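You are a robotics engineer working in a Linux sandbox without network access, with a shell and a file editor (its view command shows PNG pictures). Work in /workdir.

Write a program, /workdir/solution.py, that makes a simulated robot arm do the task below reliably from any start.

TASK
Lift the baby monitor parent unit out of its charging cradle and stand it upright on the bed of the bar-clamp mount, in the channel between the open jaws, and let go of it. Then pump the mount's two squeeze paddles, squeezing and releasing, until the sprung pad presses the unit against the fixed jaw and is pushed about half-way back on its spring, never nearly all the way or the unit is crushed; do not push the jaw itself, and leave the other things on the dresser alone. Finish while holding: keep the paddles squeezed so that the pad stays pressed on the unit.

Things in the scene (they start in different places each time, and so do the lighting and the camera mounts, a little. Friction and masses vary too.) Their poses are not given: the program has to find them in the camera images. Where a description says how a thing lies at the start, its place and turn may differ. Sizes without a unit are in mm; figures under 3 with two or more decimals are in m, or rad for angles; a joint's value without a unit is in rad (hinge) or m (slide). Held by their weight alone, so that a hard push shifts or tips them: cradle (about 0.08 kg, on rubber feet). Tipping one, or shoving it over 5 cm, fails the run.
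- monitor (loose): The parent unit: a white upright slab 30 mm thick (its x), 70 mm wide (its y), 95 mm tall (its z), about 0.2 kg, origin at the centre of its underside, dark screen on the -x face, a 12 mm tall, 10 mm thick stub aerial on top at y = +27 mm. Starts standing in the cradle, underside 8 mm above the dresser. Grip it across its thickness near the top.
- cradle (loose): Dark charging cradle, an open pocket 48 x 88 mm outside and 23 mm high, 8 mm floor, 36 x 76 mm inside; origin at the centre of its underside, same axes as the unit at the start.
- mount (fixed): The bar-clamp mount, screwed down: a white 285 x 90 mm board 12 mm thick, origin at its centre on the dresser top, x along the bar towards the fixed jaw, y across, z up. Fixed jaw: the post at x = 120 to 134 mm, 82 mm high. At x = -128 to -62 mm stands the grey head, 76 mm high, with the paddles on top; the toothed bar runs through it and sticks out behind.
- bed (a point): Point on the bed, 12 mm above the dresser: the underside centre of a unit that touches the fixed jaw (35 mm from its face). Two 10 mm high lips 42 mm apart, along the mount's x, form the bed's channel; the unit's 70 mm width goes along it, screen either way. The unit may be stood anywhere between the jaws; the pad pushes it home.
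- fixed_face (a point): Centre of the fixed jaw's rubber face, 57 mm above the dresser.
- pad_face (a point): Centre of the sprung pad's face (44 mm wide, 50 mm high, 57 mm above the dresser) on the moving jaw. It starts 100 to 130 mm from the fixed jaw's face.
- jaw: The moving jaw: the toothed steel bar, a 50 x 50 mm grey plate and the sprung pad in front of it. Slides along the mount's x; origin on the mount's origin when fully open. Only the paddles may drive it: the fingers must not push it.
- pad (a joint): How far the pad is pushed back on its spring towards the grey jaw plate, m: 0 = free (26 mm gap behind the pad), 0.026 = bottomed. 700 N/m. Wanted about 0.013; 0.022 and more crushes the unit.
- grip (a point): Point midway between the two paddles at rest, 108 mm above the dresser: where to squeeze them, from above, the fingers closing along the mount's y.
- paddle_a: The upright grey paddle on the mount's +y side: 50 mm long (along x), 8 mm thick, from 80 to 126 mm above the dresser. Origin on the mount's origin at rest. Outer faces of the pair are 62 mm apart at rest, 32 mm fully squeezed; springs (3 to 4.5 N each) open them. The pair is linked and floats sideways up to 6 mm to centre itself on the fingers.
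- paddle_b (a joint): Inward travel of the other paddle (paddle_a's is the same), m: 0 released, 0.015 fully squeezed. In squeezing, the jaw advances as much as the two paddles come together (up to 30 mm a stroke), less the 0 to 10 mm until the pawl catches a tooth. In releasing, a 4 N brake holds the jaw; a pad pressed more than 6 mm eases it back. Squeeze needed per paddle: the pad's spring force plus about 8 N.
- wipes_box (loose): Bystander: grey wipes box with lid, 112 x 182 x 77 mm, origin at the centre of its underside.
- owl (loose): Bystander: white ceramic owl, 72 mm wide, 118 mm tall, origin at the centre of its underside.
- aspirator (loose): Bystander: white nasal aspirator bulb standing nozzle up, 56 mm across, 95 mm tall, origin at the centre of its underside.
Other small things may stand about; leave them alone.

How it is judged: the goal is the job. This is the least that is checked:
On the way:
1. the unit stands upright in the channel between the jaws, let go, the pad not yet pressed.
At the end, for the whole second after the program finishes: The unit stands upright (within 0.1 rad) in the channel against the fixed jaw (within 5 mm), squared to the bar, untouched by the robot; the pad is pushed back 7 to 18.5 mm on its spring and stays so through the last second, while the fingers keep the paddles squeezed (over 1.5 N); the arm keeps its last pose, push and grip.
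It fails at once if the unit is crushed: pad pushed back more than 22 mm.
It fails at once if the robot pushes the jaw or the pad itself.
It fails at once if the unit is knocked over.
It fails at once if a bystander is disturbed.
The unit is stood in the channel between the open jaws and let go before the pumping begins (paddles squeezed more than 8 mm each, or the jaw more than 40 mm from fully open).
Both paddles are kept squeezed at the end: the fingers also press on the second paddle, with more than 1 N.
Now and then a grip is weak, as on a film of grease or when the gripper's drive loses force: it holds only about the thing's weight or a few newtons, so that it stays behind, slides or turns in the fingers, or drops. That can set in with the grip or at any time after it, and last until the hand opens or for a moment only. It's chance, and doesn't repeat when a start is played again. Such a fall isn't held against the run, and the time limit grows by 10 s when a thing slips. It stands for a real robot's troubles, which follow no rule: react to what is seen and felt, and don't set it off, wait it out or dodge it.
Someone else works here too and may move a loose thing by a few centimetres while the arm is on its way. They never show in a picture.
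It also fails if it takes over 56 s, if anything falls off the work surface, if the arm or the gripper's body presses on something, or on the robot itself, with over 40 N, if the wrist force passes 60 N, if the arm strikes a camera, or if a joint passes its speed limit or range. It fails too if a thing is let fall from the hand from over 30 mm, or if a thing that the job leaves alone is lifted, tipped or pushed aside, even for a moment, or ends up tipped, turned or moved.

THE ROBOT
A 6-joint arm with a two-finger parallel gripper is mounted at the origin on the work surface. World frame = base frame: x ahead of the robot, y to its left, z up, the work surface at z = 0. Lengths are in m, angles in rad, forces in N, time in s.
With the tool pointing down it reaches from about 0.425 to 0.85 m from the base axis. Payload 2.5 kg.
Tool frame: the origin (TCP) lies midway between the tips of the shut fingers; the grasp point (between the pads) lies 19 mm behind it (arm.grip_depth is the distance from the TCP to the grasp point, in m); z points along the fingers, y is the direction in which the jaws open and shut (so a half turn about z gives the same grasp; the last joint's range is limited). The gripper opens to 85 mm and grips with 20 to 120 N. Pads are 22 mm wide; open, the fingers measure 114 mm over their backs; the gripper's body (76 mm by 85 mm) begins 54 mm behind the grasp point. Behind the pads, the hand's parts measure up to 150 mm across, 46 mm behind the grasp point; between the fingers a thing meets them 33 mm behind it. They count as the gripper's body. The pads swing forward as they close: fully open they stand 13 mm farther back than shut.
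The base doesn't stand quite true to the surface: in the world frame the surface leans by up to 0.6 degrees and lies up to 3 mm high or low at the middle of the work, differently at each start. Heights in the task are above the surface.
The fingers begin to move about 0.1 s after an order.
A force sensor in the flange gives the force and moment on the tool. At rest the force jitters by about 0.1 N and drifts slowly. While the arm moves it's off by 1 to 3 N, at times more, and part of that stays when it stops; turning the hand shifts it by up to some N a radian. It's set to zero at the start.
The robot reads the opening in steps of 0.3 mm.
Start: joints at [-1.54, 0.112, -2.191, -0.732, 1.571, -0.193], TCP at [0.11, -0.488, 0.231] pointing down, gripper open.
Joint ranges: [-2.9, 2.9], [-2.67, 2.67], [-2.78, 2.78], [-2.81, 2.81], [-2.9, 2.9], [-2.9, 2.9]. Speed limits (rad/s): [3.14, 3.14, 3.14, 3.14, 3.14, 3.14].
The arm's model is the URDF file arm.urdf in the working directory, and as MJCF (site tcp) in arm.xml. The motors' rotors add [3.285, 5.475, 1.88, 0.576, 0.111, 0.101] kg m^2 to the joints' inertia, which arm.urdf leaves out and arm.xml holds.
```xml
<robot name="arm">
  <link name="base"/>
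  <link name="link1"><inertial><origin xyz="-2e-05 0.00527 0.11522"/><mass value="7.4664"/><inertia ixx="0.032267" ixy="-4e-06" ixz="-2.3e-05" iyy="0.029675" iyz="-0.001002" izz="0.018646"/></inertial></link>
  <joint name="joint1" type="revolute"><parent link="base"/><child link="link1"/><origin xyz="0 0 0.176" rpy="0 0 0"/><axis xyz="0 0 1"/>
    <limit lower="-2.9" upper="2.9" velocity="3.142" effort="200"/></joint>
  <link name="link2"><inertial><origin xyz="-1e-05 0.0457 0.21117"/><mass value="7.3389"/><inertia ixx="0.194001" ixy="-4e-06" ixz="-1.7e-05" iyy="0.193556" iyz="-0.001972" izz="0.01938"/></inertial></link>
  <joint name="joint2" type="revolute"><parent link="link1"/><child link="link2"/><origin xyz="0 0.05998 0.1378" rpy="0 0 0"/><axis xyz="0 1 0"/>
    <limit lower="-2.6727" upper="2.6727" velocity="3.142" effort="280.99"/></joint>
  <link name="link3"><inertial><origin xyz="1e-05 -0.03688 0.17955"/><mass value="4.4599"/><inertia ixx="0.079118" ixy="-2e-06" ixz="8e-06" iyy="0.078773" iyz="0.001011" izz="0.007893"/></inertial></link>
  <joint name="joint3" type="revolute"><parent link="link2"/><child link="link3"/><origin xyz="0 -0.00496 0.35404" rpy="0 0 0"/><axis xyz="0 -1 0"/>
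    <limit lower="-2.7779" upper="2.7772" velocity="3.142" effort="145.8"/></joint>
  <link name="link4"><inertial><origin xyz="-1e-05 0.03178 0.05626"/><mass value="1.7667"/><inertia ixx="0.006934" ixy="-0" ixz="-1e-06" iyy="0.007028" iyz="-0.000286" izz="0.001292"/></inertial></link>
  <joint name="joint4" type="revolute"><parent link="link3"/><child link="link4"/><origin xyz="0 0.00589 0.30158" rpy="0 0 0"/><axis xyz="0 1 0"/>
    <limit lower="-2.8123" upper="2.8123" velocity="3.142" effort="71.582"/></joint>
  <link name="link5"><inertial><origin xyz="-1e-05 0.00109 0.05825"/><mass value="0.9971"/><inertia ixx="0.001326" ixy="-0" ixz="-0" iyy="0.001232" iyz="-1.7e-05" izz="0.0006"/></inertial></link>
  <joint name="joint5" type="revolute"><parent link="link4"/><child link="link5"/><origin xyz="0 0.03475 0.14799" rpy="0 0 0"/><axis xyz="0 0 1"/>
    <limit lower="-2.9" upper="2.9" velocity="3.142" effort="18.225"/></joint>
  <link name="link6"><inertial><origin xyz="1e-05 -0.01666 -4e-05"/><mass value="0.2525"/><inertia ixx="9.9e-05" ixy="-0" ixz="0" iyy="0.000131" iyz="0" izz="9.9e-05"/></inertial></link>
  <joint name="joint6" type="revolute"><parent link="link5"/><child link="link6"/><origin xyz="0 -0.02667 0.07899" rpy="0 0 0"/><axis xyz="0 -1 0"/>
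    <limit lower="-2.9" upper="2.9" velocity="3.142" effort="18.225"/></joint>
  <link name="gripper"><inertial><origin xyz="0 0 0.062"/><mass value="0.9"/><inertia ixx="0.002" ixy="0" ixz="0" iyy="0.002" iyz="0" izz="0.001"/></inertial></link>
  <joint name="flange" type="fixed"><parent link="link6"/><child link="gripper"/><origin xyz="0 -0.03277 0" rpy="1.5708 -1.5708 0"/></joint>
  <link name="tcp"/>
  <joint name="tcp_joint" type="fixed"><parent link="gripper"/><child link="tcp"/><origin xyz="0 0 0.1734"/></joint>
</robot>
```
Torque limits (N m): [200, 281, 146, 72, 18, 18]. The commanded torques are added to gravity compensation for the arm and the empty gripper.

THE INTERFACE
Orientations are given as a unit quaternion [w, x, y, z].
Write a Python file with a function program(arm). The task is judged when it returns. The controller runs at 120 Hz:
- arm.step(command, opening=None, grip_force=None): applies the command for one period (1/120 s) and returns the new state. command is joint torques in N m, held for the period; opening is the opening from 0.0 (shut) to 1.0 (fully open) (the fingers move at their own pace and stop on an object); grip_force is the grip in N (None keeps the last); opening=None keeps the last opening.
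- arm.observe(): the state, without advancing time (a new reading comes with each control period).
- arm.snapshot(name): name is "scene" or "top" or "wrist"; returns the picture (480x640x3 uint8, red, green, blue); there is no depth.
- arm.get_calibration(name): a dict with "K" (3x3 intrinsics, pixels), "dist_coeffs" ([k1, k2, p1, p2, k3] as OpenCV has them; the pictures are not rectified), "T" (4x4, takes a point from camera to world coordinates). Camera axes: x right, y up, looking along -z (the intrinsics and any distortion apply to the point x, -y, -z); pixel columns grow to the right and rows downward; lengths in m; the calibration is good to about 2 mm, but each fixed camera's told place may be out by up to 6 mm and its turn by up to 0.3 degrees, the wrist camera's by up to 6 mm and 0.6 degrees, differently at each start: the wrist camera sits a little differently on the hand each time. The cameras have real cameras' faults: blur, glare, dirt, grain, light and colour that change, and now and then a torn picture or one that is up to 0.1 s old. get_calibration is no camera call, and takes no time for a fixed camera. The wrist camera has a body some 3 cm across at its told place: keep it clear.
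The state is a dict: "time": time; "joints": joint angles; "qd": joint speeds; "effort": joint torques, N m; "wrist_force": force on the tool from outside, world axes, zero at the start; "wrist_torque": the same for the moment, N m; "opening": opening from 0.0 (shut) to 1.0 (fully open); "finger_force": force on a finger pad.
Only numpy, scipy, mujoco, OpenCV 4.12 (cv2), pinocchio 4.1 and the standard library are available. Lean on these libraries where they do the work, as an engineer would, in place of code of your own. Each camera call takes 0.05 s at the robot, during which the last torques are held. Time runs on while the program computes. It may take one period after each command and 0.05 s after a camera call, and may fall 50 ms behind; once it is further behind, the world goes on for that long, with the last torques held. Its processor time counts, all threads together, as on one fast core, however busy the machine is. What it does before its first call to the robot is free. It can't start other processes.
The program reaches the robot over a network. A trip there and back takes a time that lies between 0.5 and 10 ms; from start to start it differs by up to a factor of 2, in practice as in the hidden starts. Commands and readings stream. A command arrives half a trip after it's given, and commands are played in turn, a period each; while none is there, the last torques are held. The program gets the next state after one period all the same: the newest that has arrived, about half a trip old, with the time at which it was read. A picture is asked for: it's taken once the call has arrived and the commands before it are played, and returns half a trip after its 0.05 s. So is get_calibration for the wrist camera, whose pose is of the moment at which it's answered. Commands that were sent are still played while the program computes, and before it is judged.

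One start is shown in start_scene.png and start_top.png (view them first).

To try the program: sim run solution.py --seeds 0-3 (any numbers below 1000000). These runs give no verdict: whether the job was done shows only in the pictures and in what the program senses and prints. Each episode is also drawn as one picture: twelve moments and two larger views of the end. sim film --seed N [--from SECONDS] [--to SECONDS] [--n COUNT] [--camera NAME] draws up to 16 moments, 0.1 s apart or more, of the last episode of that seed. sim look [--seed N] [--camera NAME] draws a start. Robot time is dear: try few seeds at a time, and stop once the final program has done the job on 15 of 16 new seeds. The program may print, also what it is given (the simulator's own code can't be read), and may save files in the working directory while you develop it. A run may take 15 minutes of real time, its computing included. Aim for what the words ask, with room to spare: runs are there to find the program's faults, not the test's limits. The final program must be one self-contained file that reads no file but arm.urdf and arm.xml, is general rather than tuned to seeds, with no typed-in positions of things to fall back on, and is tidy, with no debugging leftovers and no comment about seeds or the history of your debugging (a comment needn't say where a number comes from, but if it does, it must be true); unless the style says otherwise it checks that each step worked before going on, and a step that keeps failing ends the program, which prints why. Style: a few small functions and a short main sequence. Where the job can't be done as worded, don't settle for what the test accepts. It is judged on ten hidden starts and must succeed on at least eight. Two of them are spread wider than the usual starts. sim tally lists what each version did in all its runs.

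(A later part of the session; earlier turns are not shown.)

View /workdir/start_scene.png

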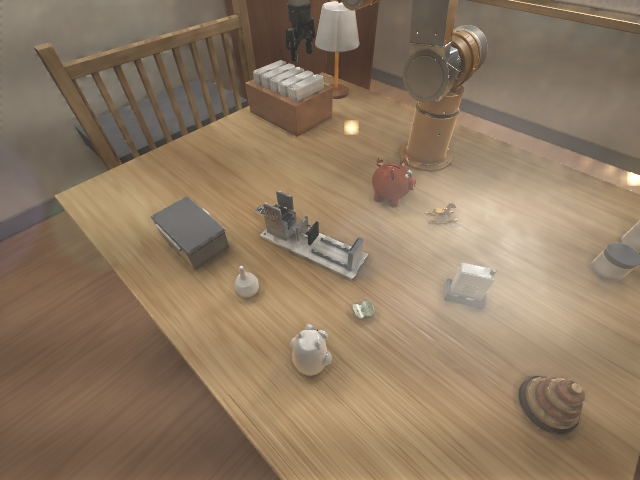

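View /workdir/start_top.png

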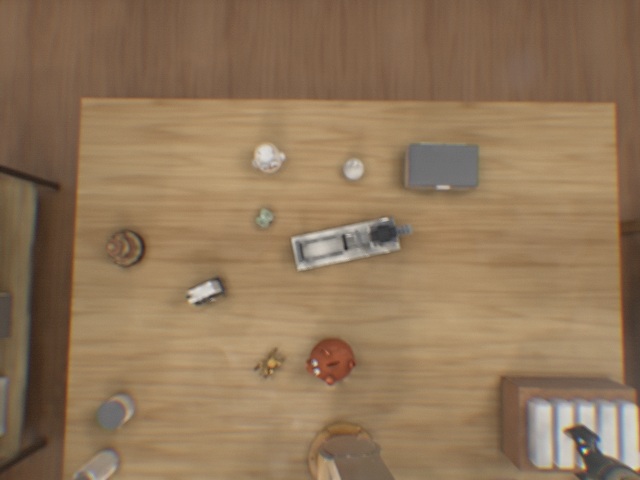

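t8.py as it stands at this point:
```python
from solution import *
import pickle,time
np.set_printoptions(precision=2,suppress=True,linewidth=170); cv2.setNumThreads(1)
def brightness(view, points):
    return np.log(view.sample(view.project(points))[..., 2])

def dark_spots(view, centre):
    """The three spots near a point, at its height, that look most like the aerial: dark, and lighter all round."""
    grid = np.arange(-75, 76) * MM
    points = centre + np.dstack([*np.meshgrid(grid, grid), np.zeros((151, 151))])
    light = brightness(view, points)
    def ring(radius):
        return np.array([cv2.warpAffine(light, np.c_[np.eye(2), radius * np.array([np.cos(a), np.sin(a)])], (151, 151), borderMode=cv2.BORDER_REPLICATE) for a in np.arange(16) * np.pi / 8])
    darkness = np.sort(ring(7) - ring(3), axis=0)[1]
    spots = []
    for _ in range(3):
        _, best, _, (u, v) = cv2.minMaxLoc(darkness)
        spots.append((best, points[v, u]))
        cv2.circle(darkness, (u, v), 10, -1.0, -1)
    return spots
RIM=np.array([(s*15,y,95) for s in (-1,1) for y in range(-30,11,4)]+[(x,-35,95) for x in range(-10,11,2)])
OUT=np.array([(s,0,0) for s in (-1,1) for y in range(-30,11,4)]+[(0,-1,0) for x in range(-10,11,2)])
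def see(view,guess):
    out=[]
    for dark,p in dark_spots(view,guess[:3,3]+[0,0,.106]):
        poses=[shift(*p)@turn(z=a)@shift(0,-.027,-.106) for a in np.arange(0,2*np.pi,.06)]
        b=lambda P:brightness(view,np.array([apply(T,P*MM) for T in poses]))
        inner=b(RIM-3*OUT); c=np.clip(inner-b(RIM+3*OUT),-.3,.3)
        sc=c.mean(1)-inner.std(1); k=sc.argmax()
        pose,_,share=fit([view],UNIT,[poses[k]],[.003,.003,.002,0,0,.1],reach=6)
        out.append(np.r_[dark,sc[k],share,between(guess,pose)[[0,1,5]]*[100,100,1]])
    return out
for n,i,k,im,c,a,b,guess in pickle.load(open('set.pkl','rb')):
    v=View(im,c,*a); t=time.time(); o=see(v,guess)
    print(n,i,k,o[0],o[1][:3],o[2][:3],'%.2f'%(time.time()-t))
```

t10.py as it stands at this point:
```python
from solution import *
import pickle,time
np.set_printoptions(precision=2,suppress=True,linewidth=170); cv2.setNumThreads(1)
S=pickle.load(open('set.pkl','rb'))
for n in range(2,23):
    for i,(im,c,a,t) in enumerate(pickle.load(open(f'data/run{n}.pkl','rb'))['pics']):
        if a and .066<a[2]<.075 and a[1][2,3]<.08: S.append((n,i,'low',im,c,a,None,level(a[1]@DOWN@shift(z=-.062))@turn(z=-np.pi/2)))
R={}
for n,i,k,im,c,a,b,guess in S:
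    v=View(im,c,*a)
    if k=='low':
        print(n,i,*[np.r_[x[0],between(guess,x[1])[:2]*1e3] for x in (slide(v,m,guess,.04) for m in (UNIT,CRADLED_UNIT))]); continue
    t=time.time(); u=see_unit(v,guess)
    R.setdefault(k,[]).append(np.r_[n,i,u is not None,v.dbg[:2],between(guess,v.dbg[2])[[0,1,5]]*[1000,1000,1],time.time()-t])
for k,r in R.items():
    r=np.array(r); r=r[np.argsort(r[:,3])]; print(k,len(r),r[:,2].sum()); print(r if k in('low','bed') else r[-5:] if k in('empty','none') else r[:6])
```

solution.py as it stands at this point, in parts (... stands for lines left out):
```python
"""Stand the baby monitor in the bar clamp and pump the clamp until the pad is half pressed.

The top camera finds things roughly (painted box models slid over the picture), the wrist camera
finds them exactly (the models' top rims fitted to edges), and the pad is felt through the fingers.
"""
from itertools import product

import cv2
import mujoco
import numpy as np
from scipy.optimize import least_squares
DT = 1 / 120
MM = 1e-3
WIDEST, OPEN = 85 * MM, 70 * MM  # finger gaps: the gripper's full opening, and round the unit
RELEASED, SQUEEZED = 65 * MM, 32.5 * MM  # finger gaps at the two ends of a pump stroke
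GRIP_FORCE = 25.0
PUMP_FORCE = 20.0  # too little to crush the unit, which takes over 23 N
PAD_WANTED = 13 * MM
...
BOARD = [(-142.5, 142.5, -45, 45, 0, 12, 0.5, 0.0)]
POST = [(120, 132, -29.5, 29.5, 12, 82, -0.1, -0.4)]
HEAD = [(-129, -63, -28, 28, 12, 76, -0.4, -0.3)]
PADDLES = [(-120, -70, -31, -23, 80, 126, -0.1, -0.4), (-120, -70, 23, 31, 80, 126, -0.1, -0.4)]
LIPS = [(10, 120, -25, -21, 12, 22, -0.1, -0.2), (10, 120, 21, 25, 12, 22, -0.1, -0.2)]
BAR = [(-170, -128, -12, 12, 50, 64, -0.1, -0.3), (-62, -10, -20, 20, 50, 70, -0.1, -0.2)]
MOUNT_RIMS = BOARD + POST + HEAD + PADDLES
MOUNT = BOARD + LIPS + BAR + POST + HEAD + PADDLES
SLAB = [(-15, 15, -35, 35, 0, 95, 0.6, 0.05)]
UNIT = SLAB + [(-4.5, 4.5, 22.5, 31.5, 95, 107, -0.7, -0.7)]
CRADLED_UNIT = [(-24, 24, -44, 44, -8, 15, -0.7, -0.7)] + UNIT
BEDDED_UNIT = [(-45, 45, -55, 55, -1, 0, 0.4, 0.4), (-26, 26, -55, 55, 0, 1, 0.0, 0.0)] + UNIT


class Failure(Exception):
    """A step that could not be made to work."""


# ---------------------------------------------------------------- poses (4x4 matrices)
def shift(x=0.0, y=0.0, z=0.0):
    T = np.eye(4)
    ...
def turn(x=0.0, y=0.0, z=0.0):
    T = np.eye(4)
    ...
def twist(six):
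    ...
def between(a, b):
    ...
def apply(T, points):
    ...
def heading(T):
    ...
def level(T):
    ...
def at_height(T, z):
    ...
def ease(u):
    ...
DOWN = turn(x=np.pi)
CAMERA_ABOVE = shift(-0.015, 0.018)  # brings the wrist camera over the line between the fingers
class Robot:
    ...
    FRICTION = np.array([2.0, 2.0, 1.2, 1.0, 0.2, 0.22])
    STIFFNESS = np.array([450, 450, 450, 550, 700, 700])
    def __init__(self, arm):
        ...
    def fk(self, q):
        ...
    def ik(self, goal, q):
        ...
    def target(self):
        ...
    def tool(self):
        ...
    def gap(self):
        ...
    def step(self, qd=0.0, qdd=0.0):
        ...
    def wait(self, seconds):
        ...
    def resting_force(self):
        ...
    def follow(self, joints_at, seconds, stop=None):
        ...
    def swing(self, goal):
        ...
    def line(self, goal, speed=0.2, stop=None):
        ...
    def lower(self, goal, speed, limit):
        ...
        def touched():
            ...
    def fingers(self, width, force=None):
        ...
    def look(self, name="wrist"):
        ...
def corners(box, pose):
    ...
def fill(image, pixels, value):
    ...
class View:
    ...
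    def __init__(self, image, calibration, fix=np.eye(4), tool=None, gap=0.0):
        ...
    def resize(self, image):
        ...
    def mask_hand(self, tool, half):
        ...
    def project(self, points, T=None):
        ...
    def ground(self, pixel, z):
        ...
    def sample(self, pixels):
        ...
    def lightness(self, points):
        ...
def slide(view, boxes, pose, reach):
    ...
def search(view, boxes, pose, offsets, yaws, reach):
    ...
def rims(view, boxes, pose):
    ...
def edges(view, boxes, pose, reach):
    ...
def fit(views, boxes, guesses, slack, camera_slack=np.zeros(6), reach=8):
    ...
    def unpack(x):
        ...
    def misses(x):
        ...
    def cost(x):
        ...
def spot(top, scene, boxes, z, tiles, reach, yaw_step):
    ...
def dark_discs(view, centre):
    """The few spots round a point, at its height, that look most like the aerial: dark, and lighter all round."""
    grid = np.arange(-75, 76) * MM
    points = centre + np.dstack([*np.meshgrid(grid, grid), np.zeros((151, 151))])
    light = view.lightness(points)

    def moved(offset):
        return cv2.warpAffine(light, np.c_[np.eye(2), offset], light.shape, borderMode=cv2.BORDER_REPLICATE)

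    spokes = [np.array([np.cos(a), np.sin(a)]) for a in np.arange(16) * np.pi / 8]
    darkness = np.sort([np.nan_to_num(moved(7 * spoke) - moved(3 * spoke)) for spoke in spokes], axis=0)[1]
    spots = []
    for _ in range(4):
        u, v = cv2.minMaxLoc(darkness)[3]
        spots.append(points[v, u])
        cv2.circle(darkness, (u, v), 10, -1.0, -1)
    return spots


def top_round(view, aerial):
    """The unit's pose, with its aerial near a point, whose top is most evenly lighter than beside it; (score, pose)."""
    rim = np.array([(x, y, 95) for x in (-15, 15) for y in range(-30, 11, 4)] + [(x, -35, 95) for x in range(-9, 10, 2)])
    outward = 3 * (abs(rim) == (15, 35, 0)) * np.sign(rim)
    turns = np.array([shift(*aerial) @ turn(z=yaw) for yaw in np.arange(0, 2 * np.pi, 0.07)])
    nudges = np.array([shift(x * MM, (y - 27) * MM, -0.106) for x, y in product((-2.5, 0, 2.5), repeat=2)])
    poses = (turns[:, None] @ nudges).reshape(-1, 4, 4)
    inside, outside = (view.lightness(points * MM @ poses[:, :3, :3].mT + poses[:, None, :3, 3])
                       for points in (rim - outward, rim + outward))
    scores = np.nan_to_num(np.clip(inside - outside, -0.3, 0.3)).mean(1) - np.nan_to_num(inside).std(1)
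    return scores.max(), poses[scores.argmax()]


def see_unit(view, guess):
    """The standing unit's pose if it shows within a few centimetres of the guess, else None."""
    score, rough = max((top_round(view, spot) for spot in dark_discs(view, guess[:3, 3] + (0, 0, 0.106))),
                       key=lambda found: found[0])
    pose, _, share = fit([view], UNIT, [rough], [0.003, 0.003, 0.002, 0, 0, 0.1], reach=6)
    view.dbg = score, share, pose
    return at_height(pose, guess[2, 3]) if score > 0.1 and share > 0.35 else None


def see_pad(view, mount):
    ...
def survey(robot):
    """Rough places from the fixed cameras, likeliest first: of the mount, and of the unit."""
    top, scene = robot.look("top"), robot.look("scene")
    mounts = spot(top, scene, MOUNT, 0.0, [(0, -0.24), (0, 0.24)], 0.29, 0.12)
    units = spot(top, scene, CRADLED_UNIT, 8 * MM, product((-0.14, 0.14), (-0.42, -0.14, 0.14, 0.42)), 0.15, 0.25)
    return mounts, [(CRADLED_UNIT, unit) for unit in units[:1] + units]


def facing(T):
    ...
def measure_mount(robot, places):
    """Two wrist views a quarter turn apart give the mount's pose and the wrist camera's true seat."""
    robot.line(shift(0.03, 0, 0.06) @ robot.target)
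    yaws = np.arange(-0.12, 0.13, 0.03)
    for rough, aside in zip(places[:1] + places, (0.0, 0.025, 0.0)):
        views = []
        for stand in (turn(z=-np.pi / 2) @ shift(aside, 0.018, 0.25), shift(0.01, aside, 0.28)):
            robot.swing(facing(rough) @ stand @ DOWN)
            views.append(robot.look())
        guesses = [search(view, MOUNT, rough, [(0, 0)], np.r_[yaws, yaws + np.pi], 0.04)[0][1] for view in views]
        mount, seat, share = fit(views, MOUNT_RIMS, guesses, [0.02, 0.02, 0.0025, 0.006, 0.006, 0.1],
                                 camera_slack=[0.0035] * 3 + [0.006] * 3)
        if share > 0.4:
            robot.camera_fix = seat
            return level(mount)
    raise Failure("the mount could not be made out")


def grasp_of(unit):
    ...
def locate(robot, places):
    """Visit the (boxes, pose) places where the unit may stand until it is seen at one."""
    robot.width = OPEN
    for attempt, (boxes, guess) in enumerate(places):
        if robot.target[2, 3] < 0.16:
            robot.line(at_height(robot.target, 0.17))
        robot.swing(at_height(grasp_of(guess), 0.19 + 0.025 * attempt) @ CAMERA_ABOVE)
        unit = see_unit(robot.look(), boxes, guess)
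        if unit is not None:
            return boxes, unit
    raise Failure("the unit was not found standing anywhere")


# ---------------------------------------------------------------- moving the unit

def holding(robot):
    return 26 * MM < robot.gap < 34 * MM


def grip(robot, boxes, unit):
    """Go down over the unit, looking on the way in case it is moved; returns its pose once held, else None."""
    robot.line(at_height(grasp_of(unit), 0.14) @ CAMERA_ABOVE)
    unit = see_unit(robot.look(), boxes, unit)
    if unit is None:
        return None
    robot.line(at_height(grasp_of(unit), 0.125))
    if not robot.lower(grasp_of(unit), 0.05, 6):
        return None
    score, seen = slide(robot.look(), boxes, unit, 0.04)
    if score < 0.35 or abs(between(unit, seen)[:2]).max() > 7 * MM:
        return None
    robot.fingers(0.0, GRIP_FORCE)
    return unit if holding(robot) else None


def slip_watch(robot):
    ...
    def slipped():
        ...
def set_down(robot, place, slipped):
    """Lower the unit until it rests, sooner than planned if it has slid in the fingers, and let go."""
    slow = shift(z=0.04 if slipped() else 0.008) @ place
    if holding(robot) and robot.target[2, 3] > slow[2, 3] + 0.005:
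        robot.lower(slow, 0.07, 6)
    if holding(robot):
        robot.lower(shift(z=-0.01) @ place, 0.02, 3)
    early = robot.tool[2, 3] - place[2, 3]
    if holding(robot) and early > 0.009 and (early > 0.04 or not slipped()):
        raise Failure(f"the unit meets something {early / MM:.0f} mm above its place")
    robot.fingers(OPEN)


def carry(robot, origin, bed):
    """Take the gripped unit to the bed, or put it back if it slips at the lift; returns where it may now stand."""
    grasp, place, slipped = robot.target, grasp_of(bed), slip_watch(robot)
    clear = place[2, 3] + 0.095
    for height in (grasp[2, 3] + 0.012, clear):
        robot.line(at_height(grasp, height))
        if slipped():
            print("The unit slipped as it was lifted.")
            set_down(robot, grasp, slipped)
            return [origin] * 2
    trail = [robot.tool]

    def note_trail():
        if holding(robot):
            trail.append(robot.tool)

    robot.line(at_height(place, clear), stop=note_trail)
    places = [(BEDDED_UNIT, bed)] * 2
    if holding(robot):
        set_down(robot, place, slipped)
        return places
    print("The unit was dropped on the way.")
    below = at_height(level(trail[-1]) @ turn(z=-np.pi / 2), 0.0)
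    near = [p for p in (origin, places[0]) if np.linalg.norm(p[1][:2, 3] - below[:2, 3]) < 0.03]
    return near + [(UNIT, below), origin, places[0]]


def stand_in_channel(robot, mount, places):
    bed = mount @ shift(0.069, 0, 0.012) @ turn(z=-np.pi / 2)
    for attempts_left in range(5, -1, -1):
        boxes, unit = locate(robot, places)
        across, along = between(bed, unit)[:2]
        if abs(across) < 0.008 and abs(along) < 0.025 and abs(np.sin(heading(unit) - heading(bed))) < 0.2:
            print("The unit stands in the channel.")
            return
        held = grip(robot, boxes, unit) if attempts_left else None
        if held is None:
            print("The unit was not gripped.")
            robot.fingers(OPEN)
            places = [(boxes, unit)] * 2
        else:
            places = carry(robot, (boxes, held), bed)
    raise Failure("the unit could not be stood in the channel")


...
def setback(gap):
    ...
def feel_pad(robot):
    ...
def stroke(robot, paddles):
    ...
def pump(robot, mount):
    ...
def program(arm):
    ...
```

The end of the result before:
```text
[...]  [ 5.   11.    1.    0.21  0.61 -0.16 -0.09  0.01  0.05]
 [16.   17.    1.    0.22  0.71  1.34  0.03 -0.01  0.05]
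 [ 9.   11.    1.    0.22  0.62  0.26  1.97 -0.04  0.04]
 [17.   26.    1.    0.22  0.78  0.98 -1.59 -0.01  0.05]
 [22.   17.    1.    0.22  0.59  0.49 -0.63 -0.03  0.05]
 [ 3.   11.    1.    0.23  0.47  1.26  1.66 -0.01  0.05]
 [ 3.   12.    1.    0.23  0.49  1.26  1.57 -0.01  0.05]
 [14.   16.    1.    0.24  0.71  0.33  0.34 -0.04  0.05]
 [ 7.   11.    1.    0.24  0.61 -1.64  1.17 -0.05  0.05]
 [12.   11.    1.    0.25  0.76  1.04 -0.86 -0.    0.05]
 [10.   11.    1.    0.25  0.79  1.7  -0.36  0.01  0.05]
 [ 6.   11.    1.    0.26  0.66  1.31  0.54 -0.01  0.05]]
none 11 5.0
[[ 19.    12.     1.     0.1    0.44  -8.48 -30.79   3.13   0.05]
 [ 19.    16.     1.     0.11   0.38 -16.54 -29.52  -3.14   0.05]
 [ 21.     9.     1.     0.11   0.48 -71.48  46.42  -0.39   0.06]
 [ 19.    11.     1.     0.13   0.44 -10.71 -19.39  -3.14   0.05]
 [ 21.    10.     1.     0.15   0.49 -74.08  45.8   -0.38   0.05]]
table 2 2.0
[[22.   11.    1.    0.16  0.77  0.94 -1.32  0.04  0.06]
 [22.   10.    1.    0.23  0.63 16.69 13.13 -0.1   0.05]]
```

```bash
cd /workdir; python - <<'E'
s=open('solution.py').read()
def rep(a,b):
    global s
    assert a in s,a
    s=s.replace(a,b)
rep("BEDDED_UNIT = [(-45, 45, -55, 55, -1, 0, 0.4, 0.4), (-26, 26, -55, 55, 0, 1, 0.0, 0.0)] + UNIT\n","")
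rep('''"""The few spots round a point, at its height, that look most like the aerial: dark, and lighter all round."""''','''"""(darkness, point) of the few spots level with a point that look like the aerial: lighter all round."""''')
rep('''        u, v = cv2.minMaxLoc(darkness)[3]
        spots.append(points[v, u])''','''        _, best, _, (u, v) = cv2.minMaxLoc(darkness)
        spots.append((best, points[v, u]))''')
rep('''"""The unit's pose, with its aerial near a point, whose top is most evenly lighter than beside it; (score, pose)."""''','''"""(score, pose) of the unit whose aerial is near a point and whose top is most evenly light against its rim."""''')
rep('''    score, rough = max((top_round(view, spot) for spot in dark_discs(view, guess[:3, 3] + (0, 0, 0.106))),
                       key=lambda found: found[0])
''','''    finds = []
    for darkness, spot in dark_discs(view, guess[:3, 3] + (0, 0, 0.106)):
        score, rough = top_round(view, spot)
        finds.append((score + 0.25 * min(darkness, 0.6), rough))
    score, rough = max(finds, key=lambda find: find[0])
''')
rep("score > 0.1 and share > 0.35","score + 0.3 * share > 0.37")
rep("view.dbg = score, share, pose","view.dbg = score + 0.3 * share, share, pose")
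rep("return mounts, [(CRADLED_UNIT, unit) for unit in units[:1] + units]","return mounts[:1] + mounts, units[:1] + units")
rep("zip(places[:1] + places, ","zip(places, ")
rep("Rough places from the fixed cameras, likeliest first: of the mount, and of the unit.","Rough places to try for the mount and for the unit, from the fixed cameras: the likeliest twice, then others.")
rep("Visit the (boxes, pose) places where the unit may stand until it is seen at one.","Visit the places where the unit may stand until it is seen at one; returns its pose.")
rep("attempt, (boxes, guess) in","attempt, guess in")
rep("see_unit(robot.look(), boxes, ","see_unit(robot.look(), ")
rep("return boxes, unit","return unit")
rep('"the unit was not found standing anywhere"','"the unit was not found standing anywhere; if it was dropped, it may have fallen over"')
rep("def grip(robot, boxes, unit)","def grip(robot, unit)")
rep("slide(robot.look(), boxes, unit, 0.04)","slide(robot.look(), CRADLED_UNIT, unit, 0.04)")
a=s.index("    places = [(BEDDED_UNIT"); b=s.index("def stand_in_channel")
s=s[:a]+'''    if holding(robot):
        set_down(robot, place, slipped)
        return [bed] * 3
    print("The unit was dropped on the way.")
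    below = at_height(level(trail[-1]) @ turn(z=-np.pi / 2), 0.0)
    near = [pose for pose in (origin, bed) if np.linalg.norm(pose[:2, 3] - below[:2, 3]) < 0.03]
    return near + [below, origin, bed]


'''+s[b:]
rep("boxes, unit = locate","unit = locate")
rep("grip(robot, boxes, unit)","grip(robot, unit)")
rep("[(boxes, unit)] * 2","[unit] * 2")
rep("carry(robot, (boxes, held), bed)","carry(robot, held, bed)")
open('solution.py','w').write(s)
s=open('t10.py').read()
s=s.replace("for n in range(2,23):","for n in ():").replace("k in('low','bed')","0")
open('t10.py','w').write(s)
E
python t10.py; sed -i '/view.dbg/d' solution.py; sed -n '/^def spot/,$p' solution.py; awk 'length>120' solution.py; wc -l solution.py
```

```text
empty 20 0.0
[[ 11.     3.     0.     0.24   0.47  -1.32  14.93   0.     0.04]
 [ 16.     3.     0.     0.26   0.5   -1.21  14.85   0.11   0.05]
 [ 22.     3.     0.     0.27   0.45   2.14 -21.97  -3.1    0.04]
 [ 20.     3.     0.     0.28   0.49   3.05 -32.48   3.11   0.05]
 [ 19.     3.     0.     0.33   0.52  -1.04 -18.9    3.12   0.05]]
cradle 52 52.0
[[18.    5.    1.    0.45  0.57 -0.68 -0.11 -0.04  0.05]
 [ 6.    5.    1.    0.45  0.54  0.41 -0.78 -0.01  0.05]
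 [18.    4.    1.    0.49  0.64 -4.56  2.17 -0.    0.05]
 [17.    5.    1.    0.49  0.77  0.37  0.08  0.    0.05]
 [12.    5.    1.    0.5   0.66 -0.89 -0.36 -0.04  0.05]
 [17.   20.    1.    0.52  0.86  0.25  0.    0.    0.05]]
bed 19 19.0
[[20.   11.    1.    0.48  0.78 -2.45 -8.87  0.    0.04]
 [15.   10.    1.    0.5   0.66 -0.68 14.58 -0.01  0.04]
 [ 7.   11.    1.    0.52  0.61 -1.64  1.17 -0.05  0.04]
 [ 3.   11.    1.    0.52  0.47  1.26  1.66 -0.01  0.04]
 [16.   17.    1.    0.52  0.71  1.34  0.03 -0.01  0.05]
 [20.   12.    1.    0.53  0.79 -2.67 -8.2   0.01  0.04]]
none 11 0.0
[[ 19.    17.     0.     0.27   0.56   1.44  78.52  -3.09   0.04]
 [ 19.    12.     0.     0.27   0.44  -8.48 -30.79   3.13   0.05]
 [ 19.    11.     0.     0.3    0.44 -10.71 -19.39  -3.14   0.05]
 [ 21.     9.     0.     0.33   0.48 -71.48  46.42  -0.39   0.05]
 [ 21.    10.     0.     0.35   0.49 -74.08  45.8   -0.38   0.04]]
table 2 2.0
[[22.   11.    1.    0.54  0.77  0.94 -1.32  0.04  0.06]
 [22.   10.    1.    0.57  0.63 16.69 13.13 -0.1   0.05]]
def spot(top, scene, boxes, z, tiles, reach, yaw_step):
    """The three likeliest places of a thing in the top picture, ranked by both fixed cameras."""
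    places = []
    for _, pose in search(top, boxes, shift(0.57, 0, z), tiles, np.arange(0, 2 * np.pi, yaw_step), reach):
        if len(places) < 3 and all(np.linalg.norm(pose[:2, 3] - other[:2, 3]) > 0.05 for other in places):
            places.append(pose)
    return sorted(places, key=lambda p: -slide(top, boxes, p, 0.01)[0] - slide(scene, boxes, p, 0.02)[0])


def dark_discs(view, centre):
    """(darkness, point) of the few spots level with a point that look like the aerial: lighter all round."""
    grid = np.arange(-75, 76) * MM
    points = centre + np.dstack([*np.meshgrid(grid, grid), np.zeros((151, 151))])
    light = view.lightness(points)

    def moved(offset):
        return cv2.warpAffine(light, np.c_[np.eye(2), offset], light.shape, borderMode=cv2.BORDER_REPLICATE)

    spokes = [np.array([np.cos(a), np.sin(a)]) for a in np.arange(16) * np.pi / 8]
    darkness = np.sort([np.nan_to_num(moved(7 * spoke) - moved(3 * spoke)) for spoke in spokes], axis=0)[1]
    spots = []
    for _ in range(4):
        _, best, _, (u, v) = cv2.minMaxLoc(darkness)
        spots.append((best, points[v, u]))
        cv2.circle(darkness, (u, v), 10, -1.0, -1)
    return spots


def top_round(view, aerial):
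    """(score, pose) of the unit whose aerial is near a point and whose top is most evenly light against its rim."""
    rim = np.array([(x, y, 95) for x in (-15, 15) for y in range(-30, 11, 4)] + [(x, -35, 95) for x in range(-9, 10, 2)])
    outward = 3 * (abs(rim) == (15, 35, 0)) * np.sign(rim)
    turns = np.array([shift(*aerial) @ turn(z=yaw) for yaw in np.arange(0, 2 * np.pi, 0.07)])
    nudges = np.array([shift(x * MM, (y - 27) * MM, -0.106) for x, y in product((-2.5, 0, 2.5), repeat=2)])
    poses = (turns[:, None] @ nudges).reshape(-1, 4, 4)
    inside, outside = (view.lightness(points * MM @ poses[:, :3, :3].mT + poses[:, None, :3, 3])
                       for points in (rim - outward, rim + outward))
    scores = np.nan_to_num(np.clip(inside - outside, -0.3, 0.3)).mean(1) - np.nan_to_num(inside).std(1)
    return scores.max(), poses[scores.argmax()]


def see_unit(view, guess):
    """The standing unit's pose if it shows within a few centimetres of the guess, else None."""
    finds = []
    for darkness, spot in dark_discs(view, guess[:3, 3] + (0, 0, 0.106)):
        score, rough = top_round(view, spot)
        finds.append((score + 0.25 * min(darkness, 0.6), rough))
    score, rough = max(finds, key=lambda find: find[0])
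    pose, _, share = fit([view], UNIT, [rough], [0.003, 0.003, 0.002, 0, 0, 0.1], reach=6)
    return at_height(pose, guess[2, 3]) if score + 0.3 * share > 0.37 else None


def see_pad(view, mount):
    """The pad's travel from where the grey plate meets the black pad, if the unit is against the fixed jaw."""
    xs = np.arange(-20, 45, 0.5) * MM
    strip = np.array([[(x, y * MM, 0.082) for x in xs] for y in range(-8, 9, 2)])
    light = np.log(view.sample(view.project(apply(mount, strip))).mean((0, 2)))
    return xs[3 + np.argmax(light[:-6] - light[6:])] - 16 * MM


# ---------------------------------------------------------------- finding the things

def survey(robot):
    """Rough places to try for the mount and for the unit, from the fixed cameras: the likeliest twice, then others."""
    top, scene = robot.look("top"), robot.look("scene")
    mounts = spot(top, scene, MOUNT, 0.0, [(0, -0.24), (0, 0.24)], 0.29, 0.12)
    units = spot(top, scene, CRADLED_UNIT, 8 * MM, product((-0.14, 0.14), (-0.42, -0.14, 0.14, 0.42)), 0.15, 0.25)
    return mounts[:1] + mounts, units[:1] + units


def facing(T):
    """T or its half turn, whichever keeps the last joint well within its range."""
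    return T if np.cos(heading(T) - np.arctan2(T[1, 3], T[0, 3]) - 1.18) > 0 else T @ turn(z=np.pi)


def measure_mount(robot, places):
    """Two wrist views a quarter turn apart give the mount's pose and the wrist camera's true seat."""
    robot.line(shift(0.03, 0, 0.06) @ robot.target)
    yaws = np.arange(-0.12, 0.13, 0.03)
    for rough, aside in zip(places, (0.0, 0.025, 0.0)):
        views = []
        for stand in (turn(z=-np.pi / 2) @ shift(aside, 0.018, 0.25), shift(0.01, aside, 0.28)):
            robot.swing(facing(rough) @ stand @ DOWN)
            views.append(robot.look())
        guesses = [search(view, MOUNT, rough, [(0, 0)], np.r_[yaws, yaws + np.pi], 0.04)[0][1] for view in views]
        mount, seat, share = fit(views, MOUNT_RIMS, guesses, [0.02, 0.02, 0.0025, 0.006, 0.006, 0.1],
                                 camera_slack=[0.0035] * 3 + [0.006] * 3)
        if share > 0.4:
            robot.camera_fix = seat
            return level(mount)
    raise Failure("the mount could not be made out")


def grasp_of(unit):
    """The tool's pose for gripping a standing unit across its thickness, near the top."""
    return facing(level(unit) @ turn(z=np.pi / 2)) @ shift(z=62 * MM) @ DOWN


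def locate(robot, places):
    """Visit the places where the unit may stand until it is seen at one; returns its pose."""
    robot.width = OPEN
    for attempt, guess in enumerate(places):
        if robot.target[2, 3] < 0.16:
            robot.line(at_height(robot.target, 0.17))
        robot.swing(at_height(grasp_of(guess), 0.19 + 0.025 * attempt) @ CAMERA_ABOVE)
        unit = see_unit(robot.look(), guess)
        if unit is not None:
            return unit
    raise Failure("the unit was not found standing anywhere; if it was dropped, it may have fallen over")


# ---------------------------------------------------------------- moving the unit

def holding(robot):
    return 26 * MM < robot.gap < 34 * MM


def grip(robot, unit):
    """Go down over the unit, looking on the way in case it is moved; returns its pose once held, else None."""
    robot.line(at_height(grasp_of(unit), 0.14) @ CAMERA_ABOVE)
    unit = see_unit(robot.look(), unit)
    if unit is None:
        return None
    robot.line(at_height(grasp_of(unit), 0.125))
    if not robot.lower(grasp_of(unit), 0.05, 6):
        return None
    score, seen = slide(robot.look(), CRADLED_UNIT, unit, 0.04)
    if score < 0.35 or abs(between(unit, seen)[:2]).max() > 7 * MM:
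        return None
    robot.fingers(0.0, GRIP_FORCE)
    return unit if holding(robot) else None


def slip_watch(robot):
    """Note how the gripped unit's top looks; returns a function that tells whether it has slipped since."""
    reference = robot.look()
    u, v = np.int32(reference.project(apply(robot.tool, np.array([0.029, 0, -0.036]))))
    patch = reference.colour[v - 40:v + 40, u - 40:u + 40, 2]

    def slipped():
        if not holding(robot) or robot.state["finger_force"] < GRIP_FORCE / 2:
            return True
        window = robot.look().colour[v - 70:v + 70, u - 50:u + 50, 2]
        _, score, _, (_, row) = cv2.minMaxLoc(cv2.matchTemplate(window, patch, cv2.TM_CCOEFF_NORMED))
        return score < 0.6 or abs(row - 30) > 5

    return slipped


def set_down(robot, place, slipped):
    """Lower the unit until it rests, sooner than planned if it has slid in the fingers, and let go."""
    slow = shift(z=0.04 if slipped() else 0.008) @ place
    if holding(robot) and robot.target[2, 3] > slow[2, 3] + 0.005:
        robot.lower(slow, 0.07, 6)
    if holding(robot):
        robot.lower(shift(z=-0.01) @ place, 0.02, 3)
    early = robot.tool[2, 3] - place[2, 3]
    if holding(robot) and early > 0.009 and (early > 0.04 or not slipped()):
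        raise Failure(f"the unit meets something {early / MM:.0f} mm above its place")
    robot.fingers(OPEN)


def carry(robot, origin, bed):
    """Take the gripped unit to the bed, or put it back if it slips at the lift; returns where it may now stand."""
    grasp, place, slipped = robot.target, grasp_of(bed), slip_watch(robot)
    clear = place[2, 3] + 0.095
    for height in (grasp[2, 3] + 0.012, clear):
        robot.line(at_height(grasp, height))
        if slipped():
            print("The unit slipped as it was lifted.")
            set_down(robot, grasp, slipped)
            return [origin] * 2
    trail = [robot.tool]

    def note_trail():
        if holding(robot):
            trail.append(robot.tool)

    robot.line(at_height(place, clear), stop=note_trail)
    if holding(robot):
        set_down(robot, place, slipped)
        return [bed] * 3
    print("The unit was dropped on the way.")
    below = at_height(level(trail[-1]) @ turn(z=-np.pi / 2), 0.0)
    near = [pose for pose in (origin, bed) if np.linalg.norm(pose[:2, 3] - below[:2, 3]) < 0.03]
    return near + [below, origin, bed]


def stand_in_channel(robot, mount, places):
    bed = mount @ shift(0.069, 0, 0.012) @ turn(z=-np.pi / 2)
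    for attempts_left in range(5, -1, -1):
        unit = locate(robot, places)
        across, along = between(bed, unit)[:2]
        if abs(across) < 0.008 and abs(along) < 0.025 and abs(np.sin(heading(unit) - heading(bed))) < 0.2:
            print("The unit stands in the channel.")
            return
        held = grip(robot, unit) if attempts_left else None
        if held is None:
            print("The unit was not gripped.")
            robot.fingers(OPEN)
            places = [unit] * 2
        else:
            places = carry(robot, held, bed)
    raise Failure("the unit could not be stood in the channel")


# ---------------------------------------------------------------- pumping

def setback(gap):
    """How far the fingers' pads stand behind their shut position, as they swing on their links."""
    return 0.057 - np.sqrt(0.057**2 - (gap / 2 - 0.0055) ** 2)


def feel_pad(robot):
    """The sprung pad's travel, from the squeeze on the paddles."""
    return (robot.state["finger_force"] - 8.0) / 700


def stroke(robot, paddles):
    """Squeeze, the hand yielding to the paddles, until the pad stays half pressed (True) or the stroke is spent."""
    rest, give = robot.resting_force(), np.zeros(3)
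    gap, pressed, steady = robot.gap, 0.0, 0.0
    for _ in range(round(3.5 / DT)):
        gap += 0.2 * (robot.gap - gap)
        pressed += 0.3 * (feel_pad(robot) - pressed)
        needed = gap - (PAD_WANTED - pressed) - 0.5 * MM
        robot.width = min(robot.width, max(robot.width - 0.022 * DT, needed, SQUEEZED))
        give += 0.0005 * DT * (robot.state["wrist_force"] - rest)
        before, robot.q = robot.q, robot.ik(shift(*give) @ paddles @ shift(z=setback(gap)), robot.q)
        robot.step((robot.q - before) / DT)
        good = abs(pressed - PAD_WANTED) < 2 * MM
        steady = steady + DT if good or gap < SQUEEZED + MM else 0.0
        if steady > (0.7 if good else 0.15):
            return good
        if robot.gap - robot.width > 6 * MM or pressed > PAD_WANTED + 3 * MM:
            print("The squeeze went wrong; letting go.")
            robot.fingers(WIDEST)
            break
    return False


def pump(robot, mount):
    # The hand leans back a little so that the wrist camera has the jaw in sight.
    paddles = facing(mount @ shift(-0.092, 0, 0.108)) @ DOWN @ turn(y=0.35) @ shift(z=robot.arm.grip_depth)
    start = paddles @ shift(z=setback(RELEASED))
    robot.width = WIDEST
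    robot.line(shift(z=0.065) @ start)
    if not robot.lower(start, 0.08, 8):
        raise Failure("the fingers met something on the way down to the paddles")
    for _ in range(10):
        robot.width, robot.force = RELEASED, PUMP_FORCE
        robot.wait(0.2)
        robot.line(start)
        if stroke(robot, paddles):
            seen, felt = see_pad(robot.look(), mount), feel_pad(robot)
            if abs(felt - PAD_WANTED) < 3 * MM:
                return felt, seen
    raise Failure("the pad did not come to press on the unit")


def program(arm):
    cv2.setNumThreads(1)
    robot = Robot(arm)
    try:
        mounts, units = survey(robot)
        mount = measure_mount(robot, mounts)
        stand_in_channel(robot, mount, units)
        felt, seen = pump(robot, mount)
        print(f"Holding, with the pad pressed {felt / MM:.1f} mm as felt and {seen / MM:.1f} mm as seen.")
        if abs(seen - felt) > 7 * MM:
            raise Failure("the jaw is not seen where it would be with the unit against the fixed jaw")
    except Failure as why:
        print(f"Stopped: {why}.")
    rim = np.array([(x, y, 95) for x in (-15, 15) for y in range(-30, 11, 4)] + [(x, -35, 95) for x in range(-9, 10, 2)])
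670 solution.py
```

```bash
cd /workdir; python - <<'E'
s=open('solution.py').read()
def rep(a,b):
    global s
    assert a in s,a
    s=s.replace(a,b)
rep('''def locate(robot, places):
    """Visit the places where the unit may stand until it is seen at one; returns its pose."""''','''def locate(robot, places, height):
    """Look at the places where the unit may stand, from a new angle each time, until it is seen; returns its pose."""''')
rep("robot.target[2, 3] < 0.16:","robot.target[2, 3] < 0.135:")
rep("0.19 + 0.025 * attempt) @ CAMERA_ABOVE)","height + 0.03 * attempt) @ shift(x=0.015 * attempt) @ CAMERA_ABOVE)")
rep('''    robot.line(at_height(grasp_of(unit), 0.14) @ CAMERA_ABOVE)
    unit = see_unit(robot.look(), unit)
    if unit is None:
        return None
''','''    unit = locate(robot, [unit] * 3, height=0.14)
''')
rep("locate(robot, places)\n","locate(robot, places, height=0.19)\n")
rep("for darkness, spot in","for darkness, point in"); rep("top_round(view, spot)","top_round(view, point)")
rep("rim = np.array([(x, y, 95) for x in (-15, 15) for y in range(-30, 11, 4)] + [(x, -35, 95) for x in range(-9, 10, 2)])",
    "rim = np.array([*product((-15, 15), range(-30, 11, 4), [95]), *product(range(-9, 10, 2), [-35], [95])])")
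rep('''def stand_in_channel(robot, mount, places):
''','''def stand_in_channel(robot, mount, places):
    """Look, grip and carry until the unit is seen standing free between the jaws."""
''')
rep('''def pump(robot, mount):
''','''def pump(robot, mount):
    """Squeeze and release until the pad is half pressed, and hold; returns its travel as felt and as seen."""
''')
rep('''The top camera finds things roughly (painted box models slid over the picture), the wrist camera
finds them exactly (the models' top rims fitted to edges), and the pad is felt through the fingers.''','''The fixed cameras find things roughly (painted box models slid over the picture), the wrist camera
finds them exactly (the models' top rims fitted to edges), and the pad is felt through the fingers.''')
open('solution.py','w').write(s)
E
awk 'length>120' solution.py; sim run solution.py --seeds 1000-1007
```

```text
seed 1000: ran (28.01 s, 1.39 s of it while the program computed)
  peaks (forces smoothed over 0.04 s; joint_speed as a share of its limit): {'wrist_N': 13.38, 'joint_speed': 0.72}
  printed:
    The unit stands in the channel.
    Holding, with the pad pressed 13.4 mm as felt and 8.0 mm as seen.
seed 1001: ran (30.61 s, 1.39 s of it while the program computed)
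  peaks (forces smoothed over 0.04 s; joint_speed as a share of its limit): {'wrist_N': 18.1, 'joint_speed': 0.72}
  printed:
    The unit stands in the channel.
    Holding, with the pad pressed 13.3 mm as felt and 11.5 mm as seen.
seed 1002: ran (28.91 s, 1.41 s of it while the program computed)
  peaks (forces smoothed over 0.04 s; joint_speed as a share of its limit): {'wrist_N': 17.71, 'joint_speed': 0.72}
  printed:
    The unit stands in the channel.
    Holding, with the pad pressed 13.1 mm as felt and 11.5 mm as seen.
seed 1003: ran (26.44 s, 1.38 s of it while the program computed)
  peaks (forces smoothed over 0.04 s; joint_speed as a share of its limit): {'wrist_N': 16.19, 'joint_speed': 0.72}
  printed:
    The unit stands in the channel.
    Holding, with the pad pressed 13.0 mm as felt and 9.5 mm as seen.
seed 1004: ran (29.43 s, 1.45 s of it while the program computed)
  peaks (forces smoothed over 0.04 s; joint_speed as a share of its limit): {'wrist_N': 16.01, 'joint_speed': 0.72}
  printed:
    The unit stands in the channel.
    Holding, with the pad pressed 13.3 mm as felt and 9.0 mm as seen.
seed 1005: ran (28.27 s, 1.49 s of it while the program computed)
  peaks (forces smoothed over 0.04 s; joint_speed as a share of its limit): {'wrist_N': 16.04, 'joint_speed': 0.72}
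  printed:
    The unit stands in the channel.
    Holding, with the pad pressed 13.3 mm as felt and 9.5 mm as seen.
seed 1006: ran (26.07 s, 1.48 s of it while the program computed)
  peaks (forces smoothed over 0.04 s; joint_speed as a share of its limit): {'wrist_N': 12.88, 'joint_speed': 0.72}
  printed:
    The unit stands in the channel.
    Holding, with the pad pressed 13.1 mm as felt and 8.5 mm as seen.
seed 1007: ran (28.66 s, 1.35 s of it while the program computed)
  peaks (forces smoothed over 0.04 s; joint_speed as a share of its limit): {'wrist_N': 17.0, 'joint_speed': 0.72}
  printed:
    The unit stands in the channel.
    Holding, with the pad pressed 13.4 mm as felt and 9.5 mm as seen.
seed 1000 drawn, picture: /workdir/pics/film_31_1000.png
seed 1001 drawn, picture: /workdir/pics/film_31_1001.png
seed 1002 drawn, picture: /workdir/pics/film_31_1002.png
seed 1003 drawn, picture: /workdir/pics/film_31_1003.png
seed 1004 drawn, picture: /workdir/pics/film_31_1004.png
seed 1005 drawn, picture: /workdir/pics/film_31_1005.png
seed 1006 drawn, picture: /workdir/pics/film_31_1006.png
seed 1007 drawn, picture: /workdir/pics/film_31_1007.png
8 run
```

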